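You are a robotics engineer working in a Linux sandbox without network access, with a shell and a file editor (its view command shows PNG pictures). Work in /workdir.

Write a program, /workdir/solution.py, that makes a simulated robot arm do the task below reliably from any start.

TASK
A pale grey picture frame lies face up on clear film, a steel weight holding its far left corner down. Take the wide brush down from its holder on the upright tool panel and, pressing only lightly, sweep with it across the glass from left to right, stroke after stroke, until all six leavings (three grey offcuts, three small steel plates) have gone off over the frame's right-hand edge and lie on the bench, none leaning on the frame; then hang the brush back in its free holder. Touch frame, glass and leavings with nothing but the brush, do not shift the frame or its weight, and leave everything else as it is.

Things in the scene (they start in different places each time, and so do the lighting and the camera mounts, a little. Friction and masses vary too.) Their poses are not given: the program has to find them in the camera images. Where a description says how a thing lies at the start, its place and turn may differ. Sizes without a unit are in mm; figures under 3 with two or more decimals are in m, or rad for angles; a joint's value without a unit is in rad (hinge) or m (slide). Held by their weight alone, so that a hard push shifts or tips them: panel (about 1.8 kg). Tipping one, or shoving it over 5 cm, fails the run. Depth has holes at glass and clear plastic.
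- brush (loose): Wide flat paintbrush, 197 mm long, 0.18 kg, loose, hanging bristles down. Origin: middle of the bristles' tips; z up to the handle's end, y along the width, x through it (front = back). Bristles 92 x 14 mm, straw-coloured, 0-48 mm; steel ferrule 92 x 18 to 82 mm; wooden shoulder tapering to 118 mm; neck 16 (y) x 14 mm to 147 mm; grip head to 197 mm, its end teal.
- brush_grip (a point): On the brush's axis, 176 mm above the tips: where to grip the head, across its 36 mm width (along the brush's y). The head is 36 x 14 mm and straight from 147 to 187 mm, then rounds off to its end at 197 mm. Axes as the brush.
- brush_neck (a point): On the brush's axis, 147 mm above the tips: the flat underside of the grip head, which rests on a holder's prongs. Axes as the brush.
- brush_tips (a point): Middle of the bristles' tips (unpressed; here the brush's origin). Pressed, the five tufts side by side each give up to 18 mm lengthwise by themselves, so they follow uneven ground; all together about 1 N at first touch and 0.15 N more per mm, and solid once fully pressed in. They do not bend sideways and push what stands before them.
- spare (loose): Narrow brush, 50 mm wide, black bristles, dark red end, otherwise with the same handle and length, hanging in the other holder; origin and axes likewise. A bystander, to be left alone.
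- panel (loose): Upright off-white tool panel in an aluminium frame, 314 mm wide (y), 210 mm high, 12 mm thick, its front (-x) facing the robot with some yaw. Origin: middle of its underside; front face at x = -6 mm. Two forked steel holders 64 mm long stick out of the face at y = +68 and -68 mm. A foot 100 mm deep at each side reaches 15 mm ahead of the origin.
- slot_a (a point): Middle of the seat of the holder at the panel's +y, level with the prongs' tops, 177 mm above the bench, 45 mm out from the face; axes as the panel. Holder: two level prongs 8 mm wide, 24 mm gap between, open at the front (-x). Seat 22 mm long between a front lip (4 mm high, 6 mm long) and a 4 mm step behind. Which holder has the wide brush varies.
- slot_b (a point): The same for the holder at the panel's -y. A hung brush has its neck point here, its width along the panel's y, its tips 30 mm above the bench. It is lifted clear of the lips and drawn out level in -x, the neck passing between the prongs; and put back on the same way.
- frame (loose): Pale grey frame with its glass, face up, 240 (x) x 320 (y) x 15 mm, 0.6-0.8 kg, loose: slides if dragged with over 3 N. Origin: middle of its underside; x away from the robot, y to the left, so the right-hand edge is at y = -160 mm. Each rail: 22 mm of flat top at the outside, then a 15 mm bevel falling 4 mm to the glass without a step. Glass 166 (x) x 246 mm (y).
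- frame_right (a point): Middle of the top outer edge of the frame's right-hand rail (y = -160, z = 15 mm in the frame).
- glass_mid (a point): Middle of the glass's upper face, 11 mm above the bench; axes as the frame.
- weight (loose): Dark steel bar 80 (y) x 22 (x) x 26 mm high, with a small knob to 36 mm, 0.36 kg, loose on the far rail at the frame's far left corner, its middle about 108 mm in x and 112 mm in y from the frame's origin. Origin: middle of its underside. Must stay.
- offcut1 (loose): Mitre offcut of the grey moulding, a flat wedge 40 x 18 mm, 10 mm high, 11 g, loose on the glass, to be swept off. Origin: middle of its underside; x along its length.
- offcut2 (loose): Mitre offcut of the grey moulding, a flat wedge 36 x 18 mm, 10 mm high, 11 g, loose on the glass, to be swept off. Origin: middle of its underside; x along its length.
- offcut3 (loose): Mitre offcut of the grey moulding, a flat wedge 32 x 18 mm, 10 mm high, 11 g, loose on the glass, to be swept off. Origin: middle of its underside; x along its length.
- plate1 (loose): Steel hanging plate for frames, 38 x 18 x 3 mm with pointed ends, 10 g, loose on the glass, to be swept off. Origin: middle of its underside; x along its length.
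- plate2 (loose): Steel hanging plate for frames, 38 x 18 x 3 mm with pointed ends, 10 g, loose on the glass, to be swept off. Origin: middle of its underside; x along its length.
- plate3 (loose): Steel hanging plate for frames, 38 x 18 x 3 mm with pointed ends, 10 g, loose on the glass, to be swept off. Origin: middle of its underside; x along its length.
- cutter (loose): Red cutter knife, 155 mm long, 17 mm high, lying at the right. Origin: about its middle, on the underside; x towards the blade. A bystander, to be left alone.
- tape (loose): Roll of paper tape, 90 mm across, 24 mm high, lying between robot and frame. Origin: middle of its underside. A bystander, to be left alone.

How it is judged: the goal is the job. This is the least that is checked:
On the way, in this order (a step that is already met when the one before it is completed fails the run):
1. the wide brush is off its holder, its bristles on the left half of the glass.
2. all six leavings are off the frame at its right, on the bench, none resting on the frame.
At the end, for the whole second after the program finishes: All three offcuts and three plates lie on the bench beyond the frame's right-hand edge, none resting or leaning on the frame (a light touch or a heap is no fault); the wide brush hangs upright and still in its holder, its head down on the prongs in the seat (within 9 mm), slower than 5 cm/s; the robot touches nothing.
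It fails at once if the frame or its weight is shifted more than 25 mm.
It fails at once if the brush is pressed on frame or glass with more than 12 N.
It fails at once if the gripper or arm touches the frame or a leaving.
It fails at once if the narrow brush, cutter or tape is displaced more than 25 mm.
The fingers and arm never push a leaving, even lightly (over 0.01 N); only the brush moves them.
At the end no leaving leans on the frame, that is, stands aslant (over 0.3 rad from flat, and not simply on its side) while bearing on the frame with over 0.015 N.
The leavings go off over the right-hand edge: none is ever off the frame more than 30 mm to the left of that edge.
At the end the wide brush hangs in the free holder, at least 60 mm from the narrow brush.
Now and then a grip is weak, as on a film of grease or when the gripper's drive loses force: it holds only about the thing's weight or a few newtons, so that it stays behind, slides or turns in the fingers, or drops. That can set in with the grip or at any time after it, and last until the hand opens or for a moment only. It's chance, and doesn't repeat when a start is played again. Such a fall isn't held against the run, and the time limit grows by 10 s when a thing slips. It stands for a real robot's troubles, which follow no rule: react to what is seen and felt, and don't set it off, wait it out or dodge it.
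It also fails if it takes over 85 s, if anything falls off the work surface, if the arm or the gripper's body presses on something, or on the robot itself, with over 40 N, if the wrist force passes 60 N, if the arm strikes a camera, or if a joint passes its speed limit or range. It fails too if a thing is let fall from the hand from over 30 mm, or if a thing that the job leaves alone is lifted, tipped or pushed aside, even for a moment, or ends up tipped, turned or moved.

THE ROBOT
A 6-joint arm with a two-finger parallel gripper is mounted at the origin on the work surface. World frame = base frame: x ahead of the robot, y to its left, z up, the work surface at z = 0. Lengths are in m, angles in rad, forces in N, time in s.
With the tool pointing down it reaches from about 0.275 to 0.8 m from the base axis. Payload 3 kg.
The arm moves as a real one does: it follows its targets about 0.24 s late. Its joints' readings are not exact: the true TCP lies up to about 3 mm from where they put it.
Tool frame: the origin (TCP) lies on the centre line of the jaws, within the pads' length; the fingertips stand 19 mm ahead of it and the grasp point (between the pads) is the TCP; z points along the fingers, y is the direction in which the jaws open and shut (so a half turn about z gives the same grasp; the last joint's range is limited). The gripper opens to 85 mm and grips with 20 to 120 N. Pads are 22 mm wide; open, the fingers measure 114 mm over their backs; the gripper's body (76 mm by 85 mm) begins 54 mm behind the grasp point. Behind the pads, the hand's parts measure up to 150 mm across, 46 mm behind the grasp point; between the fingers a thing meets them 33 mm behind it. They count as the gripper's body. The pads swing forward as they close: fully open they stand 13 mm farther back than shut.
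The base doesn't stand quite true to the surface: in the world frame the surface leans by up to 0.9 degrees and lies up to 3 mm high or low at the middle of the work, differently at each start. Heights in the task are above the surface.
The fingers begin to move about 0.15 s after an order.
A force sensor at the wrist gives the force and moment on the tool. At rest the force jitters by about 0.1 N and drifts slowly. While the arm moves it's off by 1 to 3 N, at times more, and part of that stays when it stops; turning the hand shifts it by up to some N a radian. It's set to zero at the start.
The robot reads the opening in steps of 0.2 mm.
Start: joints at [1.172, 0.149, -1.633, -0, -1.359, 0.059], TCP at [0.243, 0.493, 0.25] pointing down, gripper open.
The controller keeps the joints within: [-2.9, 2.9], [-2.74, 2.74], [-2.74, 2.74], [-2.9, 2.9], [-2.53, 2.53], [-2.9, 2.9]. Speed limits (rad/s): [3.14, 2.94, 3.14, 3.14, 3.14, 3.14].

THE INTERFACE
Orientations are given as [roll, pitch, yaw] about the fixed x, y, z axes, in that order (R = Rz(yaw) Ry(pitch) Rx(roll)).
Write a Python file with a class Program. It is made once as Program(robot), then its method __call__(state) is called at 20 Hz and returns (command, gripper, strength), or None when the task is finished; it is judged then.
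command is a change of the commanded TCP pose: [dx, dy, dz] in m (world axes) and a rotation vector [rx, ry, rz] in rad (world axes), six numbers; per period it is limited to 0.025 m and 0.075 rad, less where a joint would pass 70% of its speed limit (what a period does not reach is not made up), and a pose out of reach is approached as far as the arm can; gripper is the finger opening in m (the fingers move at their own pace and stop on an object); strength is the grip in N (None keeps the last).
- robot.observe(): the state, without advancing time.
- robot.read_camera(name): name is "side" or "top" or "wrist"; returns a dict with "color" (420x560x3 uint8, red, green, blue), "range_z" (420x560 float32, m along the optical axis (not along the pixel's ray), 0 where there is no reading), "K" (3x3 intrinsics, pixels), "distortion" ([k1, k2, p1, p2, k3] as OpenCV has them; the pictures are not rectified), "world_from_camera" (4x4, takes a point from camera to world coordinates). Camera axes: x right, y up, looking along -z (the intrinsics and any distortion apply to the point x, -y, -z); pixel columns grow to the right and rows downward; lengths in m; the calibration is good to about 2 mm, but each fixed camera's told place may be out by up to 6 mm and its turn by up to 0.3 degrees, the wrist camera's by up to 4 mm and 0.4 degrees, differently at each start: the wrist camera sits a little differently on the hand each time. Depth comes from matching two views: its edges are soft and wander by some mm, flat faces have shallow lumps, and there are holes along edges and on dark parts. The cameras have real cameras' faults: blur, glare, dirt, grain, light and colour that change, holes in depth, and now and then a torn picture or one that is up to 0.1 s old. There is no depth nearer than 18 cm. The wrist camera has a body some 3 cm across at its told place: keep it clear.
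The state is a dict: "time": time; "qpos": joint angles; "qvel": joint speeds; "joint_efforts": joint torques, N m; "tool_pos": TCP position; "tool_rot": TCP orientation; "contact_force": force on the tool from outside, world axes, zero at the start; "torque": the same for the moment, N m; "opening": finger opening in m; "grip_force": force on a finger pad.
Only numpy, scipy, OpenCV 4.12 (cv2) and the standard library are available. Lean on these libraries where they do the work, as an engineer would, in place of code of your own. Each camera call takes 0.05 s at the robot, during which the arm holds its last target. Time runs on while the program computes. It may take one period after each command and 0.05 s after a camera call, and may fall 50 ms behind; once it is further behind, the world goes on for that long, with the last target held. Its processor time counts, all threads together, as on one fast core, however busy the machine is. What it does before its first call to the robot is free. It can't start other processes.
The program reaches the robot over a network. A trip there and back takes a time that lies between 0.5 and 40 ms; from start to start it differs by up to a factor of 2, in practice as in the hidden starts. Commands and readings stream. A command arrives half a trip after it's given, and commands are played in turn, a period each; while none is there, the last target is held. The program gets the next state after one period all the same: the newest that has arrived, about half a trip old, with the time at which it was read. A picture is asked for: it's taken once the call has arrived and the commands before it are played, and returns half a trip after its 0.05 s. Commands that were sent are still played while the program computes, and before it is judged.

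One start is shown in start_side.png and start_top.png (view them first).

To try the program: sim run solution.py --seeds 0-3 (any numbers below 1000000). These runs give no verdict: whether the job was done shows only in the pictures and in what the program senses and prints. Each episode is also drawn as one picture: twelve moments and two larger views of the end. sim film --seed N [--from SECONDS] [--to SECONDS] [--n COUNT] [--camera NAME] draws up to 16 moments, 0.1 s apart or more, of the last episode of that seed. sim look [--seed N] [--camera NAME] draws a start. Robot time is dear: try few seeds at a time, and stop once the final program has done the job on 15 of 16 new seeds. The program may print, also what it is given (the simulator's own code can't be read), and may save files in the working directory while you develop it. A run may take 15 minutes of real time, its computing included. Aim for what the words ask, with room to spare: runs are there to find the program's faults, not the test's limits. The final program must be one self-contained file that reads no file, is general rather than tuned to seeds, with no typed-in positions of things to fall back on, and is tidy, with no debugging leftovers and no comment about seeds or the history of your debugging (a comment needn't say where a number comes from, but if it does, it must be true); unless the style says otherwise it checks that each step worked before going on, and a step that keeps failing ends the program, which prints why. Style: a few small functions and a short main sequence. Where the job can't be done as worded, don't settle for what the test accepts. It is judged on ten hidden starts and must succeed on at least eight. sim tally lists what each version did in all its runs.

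View /workdir/start_side.png

View /workdir/start_top.png

```bash
cd /workdir; ls -la; sim --help; sim run --help; sim film --help; sim look --help; nproc; python3 -c "import matplotlib; print(matplotlib.__version__)"
```

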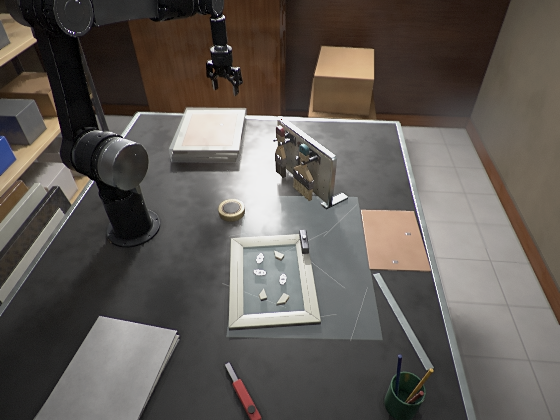

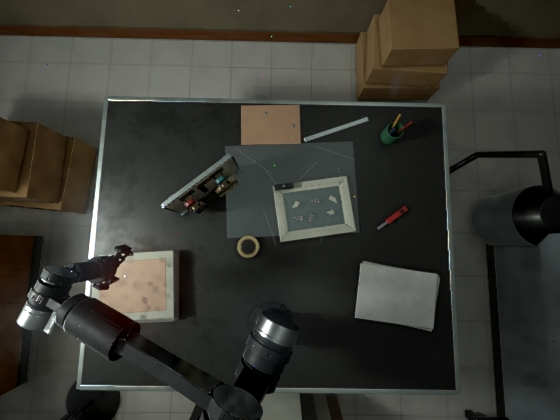

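```text
total 560
drwxr-xr-x  3 agent agent   4096 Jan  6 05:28 .
drwxr-xr-x 23 root  root    4096 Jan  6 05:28 ..
drwxr-xr-x  2 agent agent   4096 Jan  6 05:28 pics
-rw-r--r--  1 agent agent 307156 Jan  1  1970 start_side.png
-rw-r--r--  1 agent agent 252307 Jan  1  1970 start_top.png
usage: sim [-h] {run,look,film,tally} ...

positional arguments:
  {run,look,film,tally}

options:
  -h, --help            show this help message and exit
usage: sim run [-h] [--seeds SEEDS] [--film] program

positional arguments:
  program

options:
  -h, --help     show this help message and exit
  --seeds SEEDS
  --film
usage: sim film [-h] [--seed SEED] [--from START] [--to STOP] [--n N]
                [--camera CAMERA]

options:
  -h, --help       show this help message and exit
  --seed SEED
  --from START
  --to STOP
  --n N
  --camera CAMERA
usage: sim look [-h] [--seed SEED] [--camera CAMERA]

options:
  -h, --help       show this help message and exit
  --seed SEED
  --camera CAMERA
4
Traceback (most recent call last):
  File "<string>", line 1, in <module>
    import matplotlib; print(matplotlib.__version__)
    ^^^^^^^^^^^^^^^^^
ModuleNotFoundError: No module named 'matplotlib'
```

```bash
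cd /workdir; for s in 0 1 2; do sim look --seed $s; done; sim look --seed 0 --camera wrist; ls pics
cat > grab.py <<'E'
import numpy as np, pickle, time
class Program:
    def __init__(s, robot): s.r=robot
    def __call__(s, st):
        d={n:s.r.read_camera(n) for n in ("side","top","wrist")}
        d['st']=st
        pickle.dump(d,open('/workdir/d/start_%d.pkl'%int(time.time()*1000),'wb'))
        print(st)
        for n in ("side","top","wrist"): print(n,d[n]['K'],d[n]['distortion'],d[n]['world_from_camera'])
        return None
E
mkdir -p d; time sim run grab.py --seeds 0-1; ls d pics
```

```text
picture: /workdir/pics/look_1.png
picture: /workdir/pics/look_2.png
picture: /workdir/pics/look_3.png
picture: /workdir/pics/look_4.png
look_1.png
look_2.png
look_3.png
look_4.png
seed 0: ran (1.53 s)
  peaks (forces smoothed over 0.04 s; joint_speed as a share of its limit): {'wrist_N': 0.03, 'joint_speed': 0.0}
  printed:
    {'time': 0.0, 'qpos': array([ 1.17189078e+00,  1.49605254e-01, -1.63351946e+00,  8.63206000e-05,
           -1.35949503e+00,  5.88695484e-02]), 'qvel': array([ 0.00112181, -0.00065713, -0.00288163, -0.00121116, -0.00188626,
           -0.00033315]), 'joint_efforts': array([-5.58474125e-02, -3.49883608e+01,  2.52569093e+01, -7.12233631e-01,
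           -3.21870645e-02,  1.49339702e-03]), 'tool_pos': array([0.24296786, 0.49318219, 0.24976226]), 'tool_rot': array([-3.14156885e+00,  1.03027573e-03,  1.11300309e+00]), 'contact_force': array([0., 0., 0.]), 'torque': array([-5.52219467e-05, -7.76990432e-04,  4.70009593e-04]), 'grip_force': 0.0, 'opening': 0.085306}
    side [[403.7075   0.     279.5   ]
     [  0.     403.7075 209.5   ]
     [  0.       0.       1.    ]] [-0.  0.  0.  0.  0.] [[ 0.99472939 -0.07295947  0.07204412  0.56785037]
     [ 0.10229062  0.65763043 -0.74636375 -0.892529  ]
     [ 0.0070759   0.7497994   0.66162738  0.89322313]
     [ 0.          0.          0.          1.        ]]
    top [[307.76666667   0.         283.56      ]
     [  0.         307.76666667 205.73166667]
     [  0.           0.           1.        ]] [0. 0. 0. 0. 0.] [[-0.00732334  0.98969688 -0.14299109  0.32190818]
     [-0.99995244 -0.00816902 -0.00532802 -0.05246429]
     [-0.00644122  0.14294527  0.98970963  1.2710882 ]
     [ 0.          0.          0.          1.        ]]
    wrist [[381.19375   0.      281.60875]
     [  0.      380.7125  210.9    ]
     [  0.        0.        1.     ]] [-5.357e-02  5.939e-02 -7.800e-04 -1.000e-05 -2.017e-02] [[ 8.96426163e-01  4.22055699e-01  1.35237277e-01  2.80898931e-01]
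     [-4.43192871e-01  8.53354336e-01  2.74529519e-01  5.62006321e-01]
     [ 4.61431509e-04 -3.06031640e-01  9.52021230e-01  3.72184649e-01]
     [ 0.00000000e+00  0.00000000e+00  0.00000000e+00  1.00000000e+00]]
seed 1: ran (1.51 s)
  peaks (forces smoothed over 0.04 s; joint_speed as a share of its limit): {'wrist_N': 0.02, 'joint_speed': 0.0}
  printed:
    {'time': 0.0, 'qpos': array([ 1.17191573e+00,  1.49611075e-01, -1.63354205e+00,  7.43742438e-05,
           -1.35949574e+00,  5.89072279e-02]), 'qvel': array([-0.0004496 ,  0.00043415, -0.00226613, -0.00018769,  0.00284248,
            0.00200878]), 'joint_efforts': array([-3.20803318e-01, -2.52213104e+01,  2.01673560e+01, -7.30351917e-01,
           -4.75533007e-04,  3.48962714e-03]), 'tool_pos': array([0.24295511, 0.49317819, 0.24974852]), 'tool_rot': array([-3.14158226e+00,  1.05865796e-03,  1.11299287e+00]), 'contact_force': array([0., 0., 0.]), 'torque': array([0.00900576, 0.00600349, 0.00339347]), 'grip_force': 0.0, 'opening': 0.085306}
    side [[403.7075   0.     279.5   ]
     [  0.     403.7075 209.5   ]
     [  0.       0.       1.    ]] [-0.  0.  0.  0.  0.] [[ 0.99632522 -0.028635    0.08072227  0.5781702 ]
     [ 0.07873089  0.6772959  -0.73148596 -0.8696229 ]
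     [-0.03372676  0.73515325  0.67706145  0.91257811]
     [ 0.          0.          0.          1.        ]]
    top [[307.76666667   0.         283.56      ]
     [  0.         307.76666667 205.73166667]
     [  0.           0.           1.        ]] [0. 0. 0. 0. 0.] [[-0.02032892  0.99011468 -0.13877919  0.31922765]
     [-0.99979216 -0.0203458   0.00129722 -0.03053603]
     [-0.00153917  0.13877672  0.9903225   1.29213251]
     [ 0.          0.          0.          1.        ]]
    wrist [[381.19375   0.      281.60875]
     [  0.      380.7125  210.9    ]
     [  0.        0.        1.     ]] [-5.357e-02  5.939e-02 -7.800e-04 -1.000e-05 -2.017e-02] [[ 8.96430621e-01  4.22046492e-01  1.35236458e-01  2.80888205e-01]
     [-4.43183856e-01  8.53358809e-01  2.74530166e-01  5.62009626e-01]
     [ 4.59270581e-04 -3.06031863e-01  9.52021160e-01  3.72187088e-01]
     [ 0.00000000e+00  0.00000000e+00  0.00000000e+00  1.00000000e+00]]
2 run
d:
start_1799213371193.pkl
start_1799213371267.pkl

pics:
look_1.png
look_2.png
look_3.png
look_4.png

real	0m3.653s
user	0m0.029s
sys	0m0.000s
```

View /workdir/pics/look_1.png

View /workdir/pics/look_2.png

View /workdir/pics/look_3.png

View /workdir/pics/look_4.png

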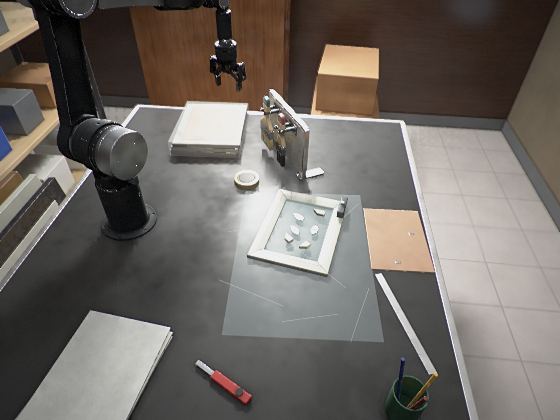

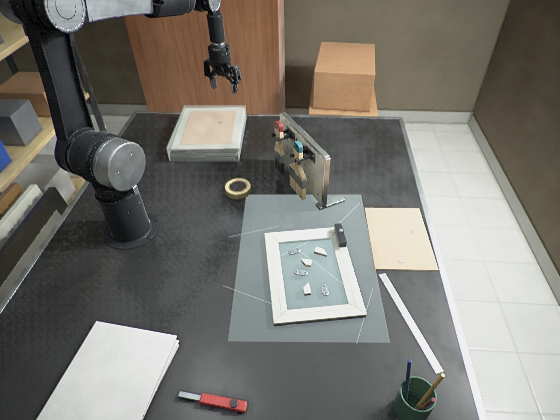

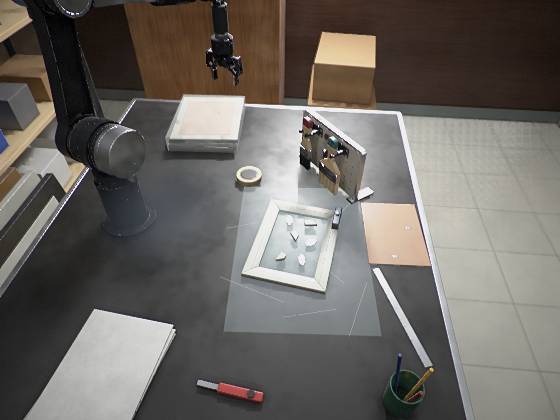

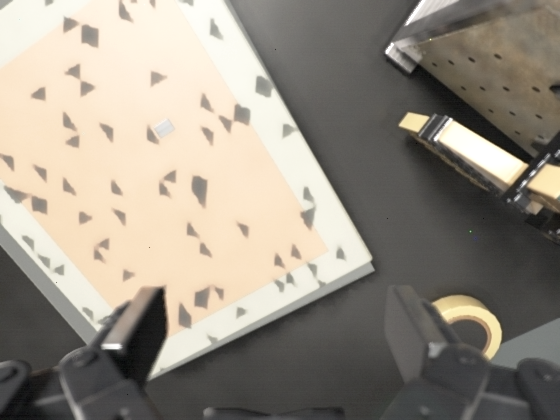

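```bash
cd /workdir; cat > viz.py <<'E'
import numpy as np, cv2, pickle, glob
def cloud(p):
    h,w=p['range_z'].shape
    uv=np.stack(np.meshgrid(np.arange(w),np.arange(h)),-1).reshape(-1,1,2).astype(np.float32)
    n=cv2.undistortPoints(uv,p['K'],np.array(p['distortion'])).reshape(h,w,2)
    z=p['range_z']; c=np.dstack([n[...,0]*z,-n[...,1]*z,-z]); T=p['world_from_camera']
    P=c@T[:3,:3].T+T[:3,3]; P[z==0]=np.nan
    return P
def hmap(P,lo,hi):
    z=P[...,2]; im=cv2.applyColorMap(np.uint8(np.clip(np.nan_to_num((z-lo)/(hi-lo)),0,1)*255),cv2.COLORMAP_TURBO); im[np.isnan(z)]=0; return im
E
cat > t.py <<'E'
from viz import *
d=pickle.load(open(sorted(glob.glob('d/start*'))[0],'rb'))
rows=[]
for n in ('top','side','wrist'):
    P=cloud(d[n]); rows.append(np.hstack([d[n]['color'][...,::-1],hmap(P,-.015,.03),hmap(P,0,.25)]))
cv2.imwrite('pics/a.png',np.vstack(rows))
E
python3 t.py
```

View /workdir/pics/a.png

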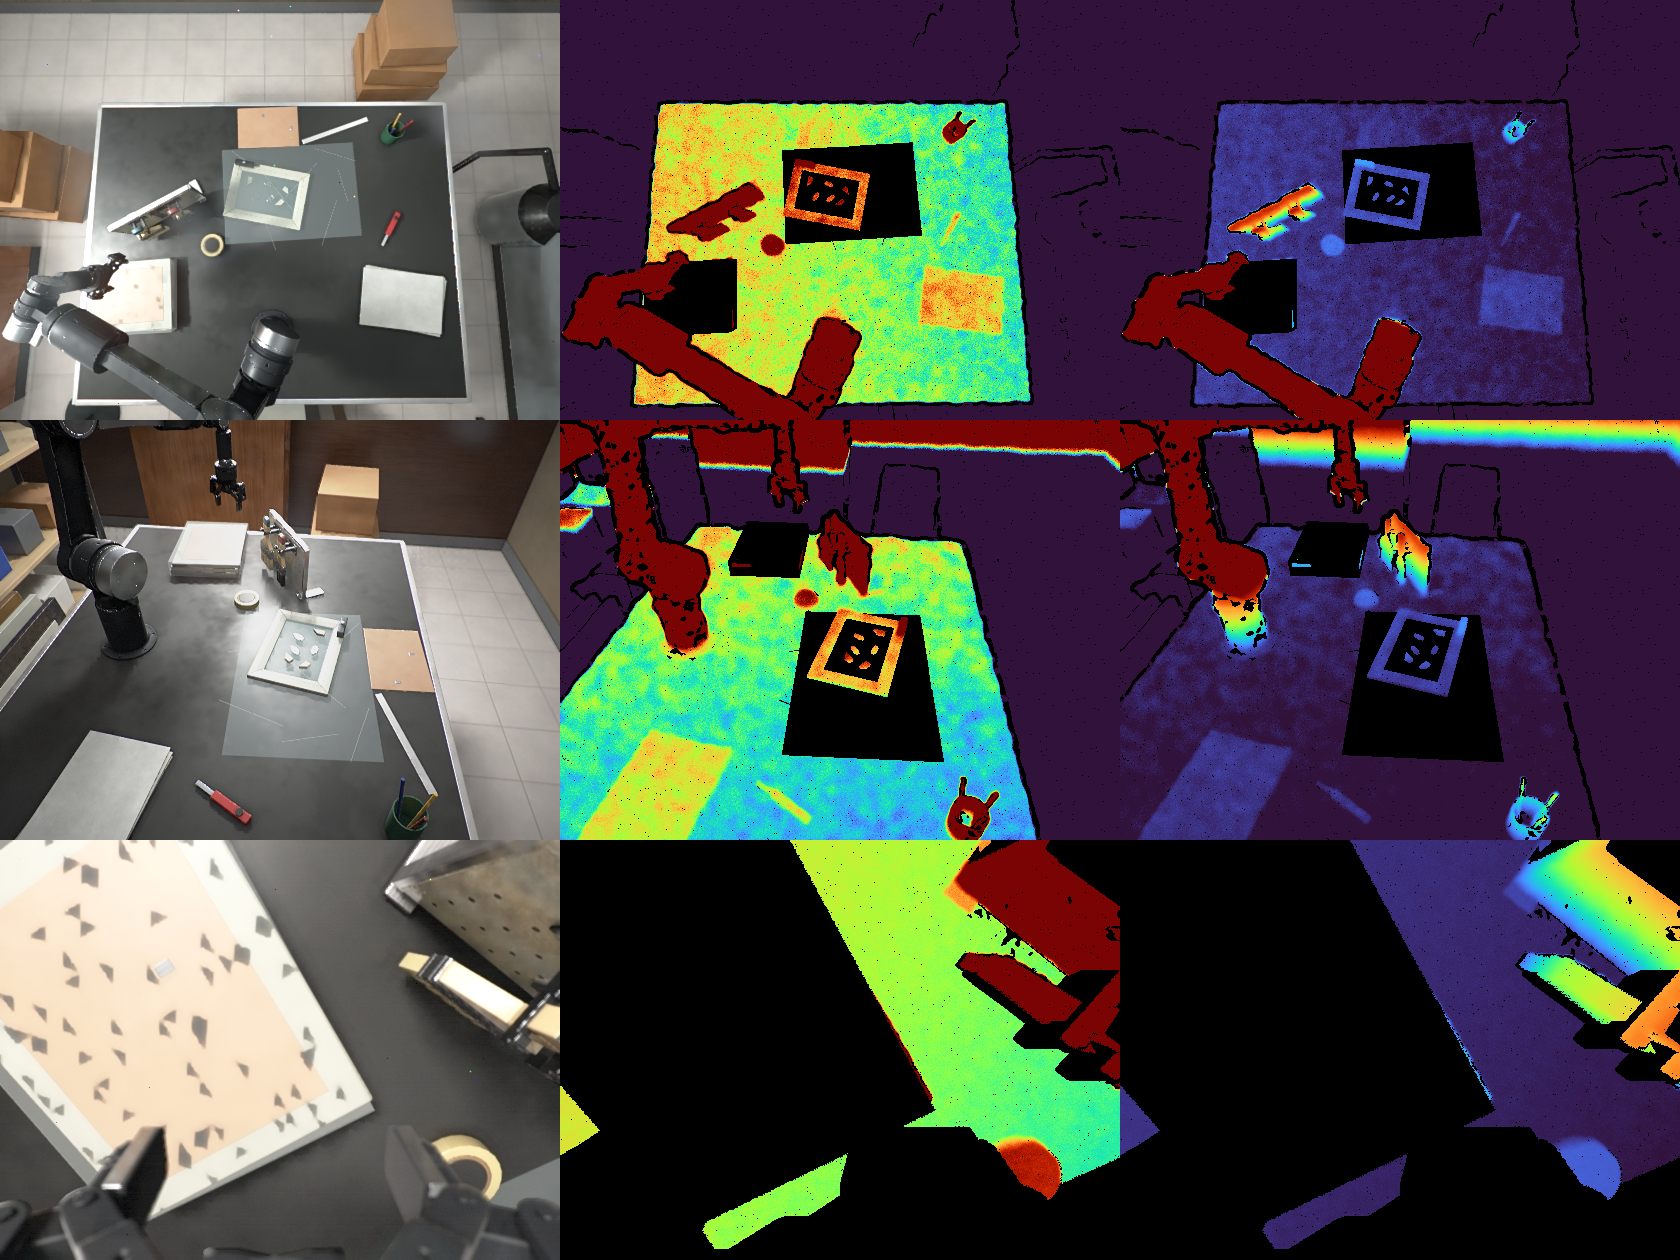

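```bash
cd /workdir; cat > lib.py <<'E'
import numpy as np, cv2
from scipy.spatial.transform import Rotation as Rot
from scipy.optimize import least_squares, minimize
DT=0.05
def rays(pic):
    h,w=pic['range_z'].shape
    uv=np.stack(np.meshgrid(np.arange(w),np.arange(h)),-1).reshape(-1,1,2).astype(np.float32)
    n=cv2.undistortPoints(uv,pic['K'],np.array(pic['distortion'])).reshape(h,w,2)
    return np.dstack([n[...,0],-n[...,1],-np.ones((h,w))])
def cloud(pic):
    T=pic['world_from_camera']; z=pic['range_z']
    P=(rays(pic)*z[...,None])@T[:3,:3].T+T[:3,3]; P[z==0]=np.nan
    return P
def fit_bench(P):
    p=P[::3,::3].reshape(-1,3); p=p[np.abs(p[:,2])<0.03]
    A=np.c_[p[:,:2],np.ones(len(p))]; keep=np.ones(len(p),bool)
    for tol in (0.012,0.007,0.005,0.004):
        c=np.linalg.lstsq(A[keep],p[keep,2],rcond=None)[0]; keep=np.abs(A@c-p[:,2])<tol
    return c
def height(P,c): return P[...,2]-P[...,0]*c[0]-P[...,1]*c[1]-c[2]
def best_rect(P,weights,template,cell,angles):
    pass
def find_frame(P,bench):
    h=height(P,bench); cell=0.005; o=np.array([0.2,-0.5]); n=(140,200)
    def grid(m):
        ij=((P[m][:,:2]-o)/cell).astype(int); ok=((ij>=0)&(ij<n)).all(1); g=np.zeros(n,np.float32); g[tuple(ij[ok].T)]=1; return g
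    g=grid((h>0.007)&(h<0.024))
    u=np.stack(np.mgrid[-48:49,-48:49],-1)*cell; best=(-1e9,)
    for a in np.arange(-0.6,0.6,0.03):
        x=np.abs(u@[np.cos(a),np.sin(a)]); y=np.abs(u@[-np.sin(a),np.cos(a)]); d=np.maximum(x-.12,y-.16)
        k=np.where((d<0)&(d>-.037),1,np.where((d>-.055)&(d<.018),-1,0)).astype(np.float32)
        s=cv2.filter2D(g,-1,k,borderType=cv2.BORDER_CONSTANT)/(k>0).sum(); i=np.unravel_index(s.argmax(),s.shape)
        if s[i]>best[0]: best=(s[i],o+(np.array(i)+.5)*cell,a)
    return best
def find_panel(P,bench,tcp):
    h=height(P,bench); p=P[(h>0.06)&(h<0.215)][:,:2]
    r=np.linalg.norm(p,axis=1); p=p[(r>0.3)&(r<0.95)]
    rng=np.random.default_rng(0); best=None
    for _ in range(300):
        a,b=p[rng.integers(len(p),size=2)]; L=np.linalg.norm(b-a)
        if not .1<L<.3: continue
        d=(b-a)/L; m=(np.abs((p-a)@[-d[1],d[0]])<.008)&(np.abs((p-(a+b)/2)@d)<.28)
        if best is None or m.sum()>best.sum(): best=m
    q=p[best]; c=q.mean(0); d=np.linalg.svd(q-c,full_matrices=False)[2][0]
    lo,hi=np.percentile((q-c)@d,[1,99]); c=c+d*(lo+hi)/2; n=np.array([d[1],-d[0]]); n*=np.sign(n@c)
    return c,np.arctan2(n[1],n[0]),hi-lo,best.sum()
def down(yaw): return Rot.from_euler('xyz',[np.pi,0,yaw])
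class Arm:
    def __init__(s,robot):
        s.robot=robot; s.state=None; s.opening=0.085; s.strength=40; s.steps=s.main()
    def __call__(s,state):
        if s.state is None: s.pos=np.array(state['tool_pos']); s.rot=Rot.from_euler('xyz',state['tool_rot'])
        s.state=state
        return next(s.steps,None)
    def step(s,pos,rot):
        c=np.r_[pos-s.pos,(rot*s.rot.inv()).as_rotvec()]; s.pos,s.rot=pos,rot
        return c,s.opening,s.strength
    def wait(s,t):
        for _ in range(round(t/DT)): yield s.step(s.pos,s.rot)
    def move(s,pos,rot=None,v=0.25,w=1.0):
        p0,r0=s.pos,s.rot; rv=((r0 if rot is None else rot)*r0.inv()).as_rotvec(); pos=np.array(pos,float)
        T=max(np.linalg.norm(pos-p0)/v,np.linalg.norm(rv)/w); n=int(T/DT)+6
        prof=np.convolve(np.ones(n-5),np.ones(6)); 
        for f in np.cumsum(prof)/prof.sum(): yield s.step(p0+f*(pos-p0),Rot.from_rotvec(f*rv)*r0)
E
cat > t.py <<'E'
from lib import *
import pickle,glob,time
for f in sorted(glob.glob('d/start*')):
    d=pickle.load(open(f,'rb'))
    for n in ('top','side'):
        t=time.time();P=cloud(d[n]); b=fit_bench(P); print(n,b,find_frame(P,b),find_panel(P,b,None),time.time()-t)
E
python3 t.py
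```

```text
top [-0.00071787  0.00954932  0.00802221] (np.float64(0.8119777158774373), array([0.5525, 0.0225]), np.float64(-0.20999999999999963)) (array([0.466297  , 0.41354035]), np.float64(0.4938129062937904), np.float64(0.3045459639881333), np.int64(1070)) 0.1315600872039795
side [-0.00525826  0.00907516  0.00498953] (np.float64(0.7343532684283728), array([0.5475, 0.0225]), np.float64(-0.1799999999999996)) (array([0.46477703, 0.39749294]), np.float64(0.5453049492744013), np.float64(0.274230044076037), np.int64(908)) 0.11475515365600586
top [-0.01499822  0.00286513  0.00572246] (np.float64(0.7976356050069541), array([ 0.5675, -0.1325]), np.float64(0.18000000000000071)) (array([0.52431338, 0.27206438]), np.float64(0.5383878258249359), np.float64(0.3046140192349267), np.int64(943)) 0.11655282974243164
side [-0.01460139 -0.00177277  0.00185181] (np.float64(0.8463143254520167), array([ 0.5775, -0.1425]), np.float64(0.18000000000000071)) (array([0.53850934, 0.25403498]), np.float64(0.5491951553143011), np.float64(0.28402633069392863), np.int64(1230)) 0.11130499839782715
```

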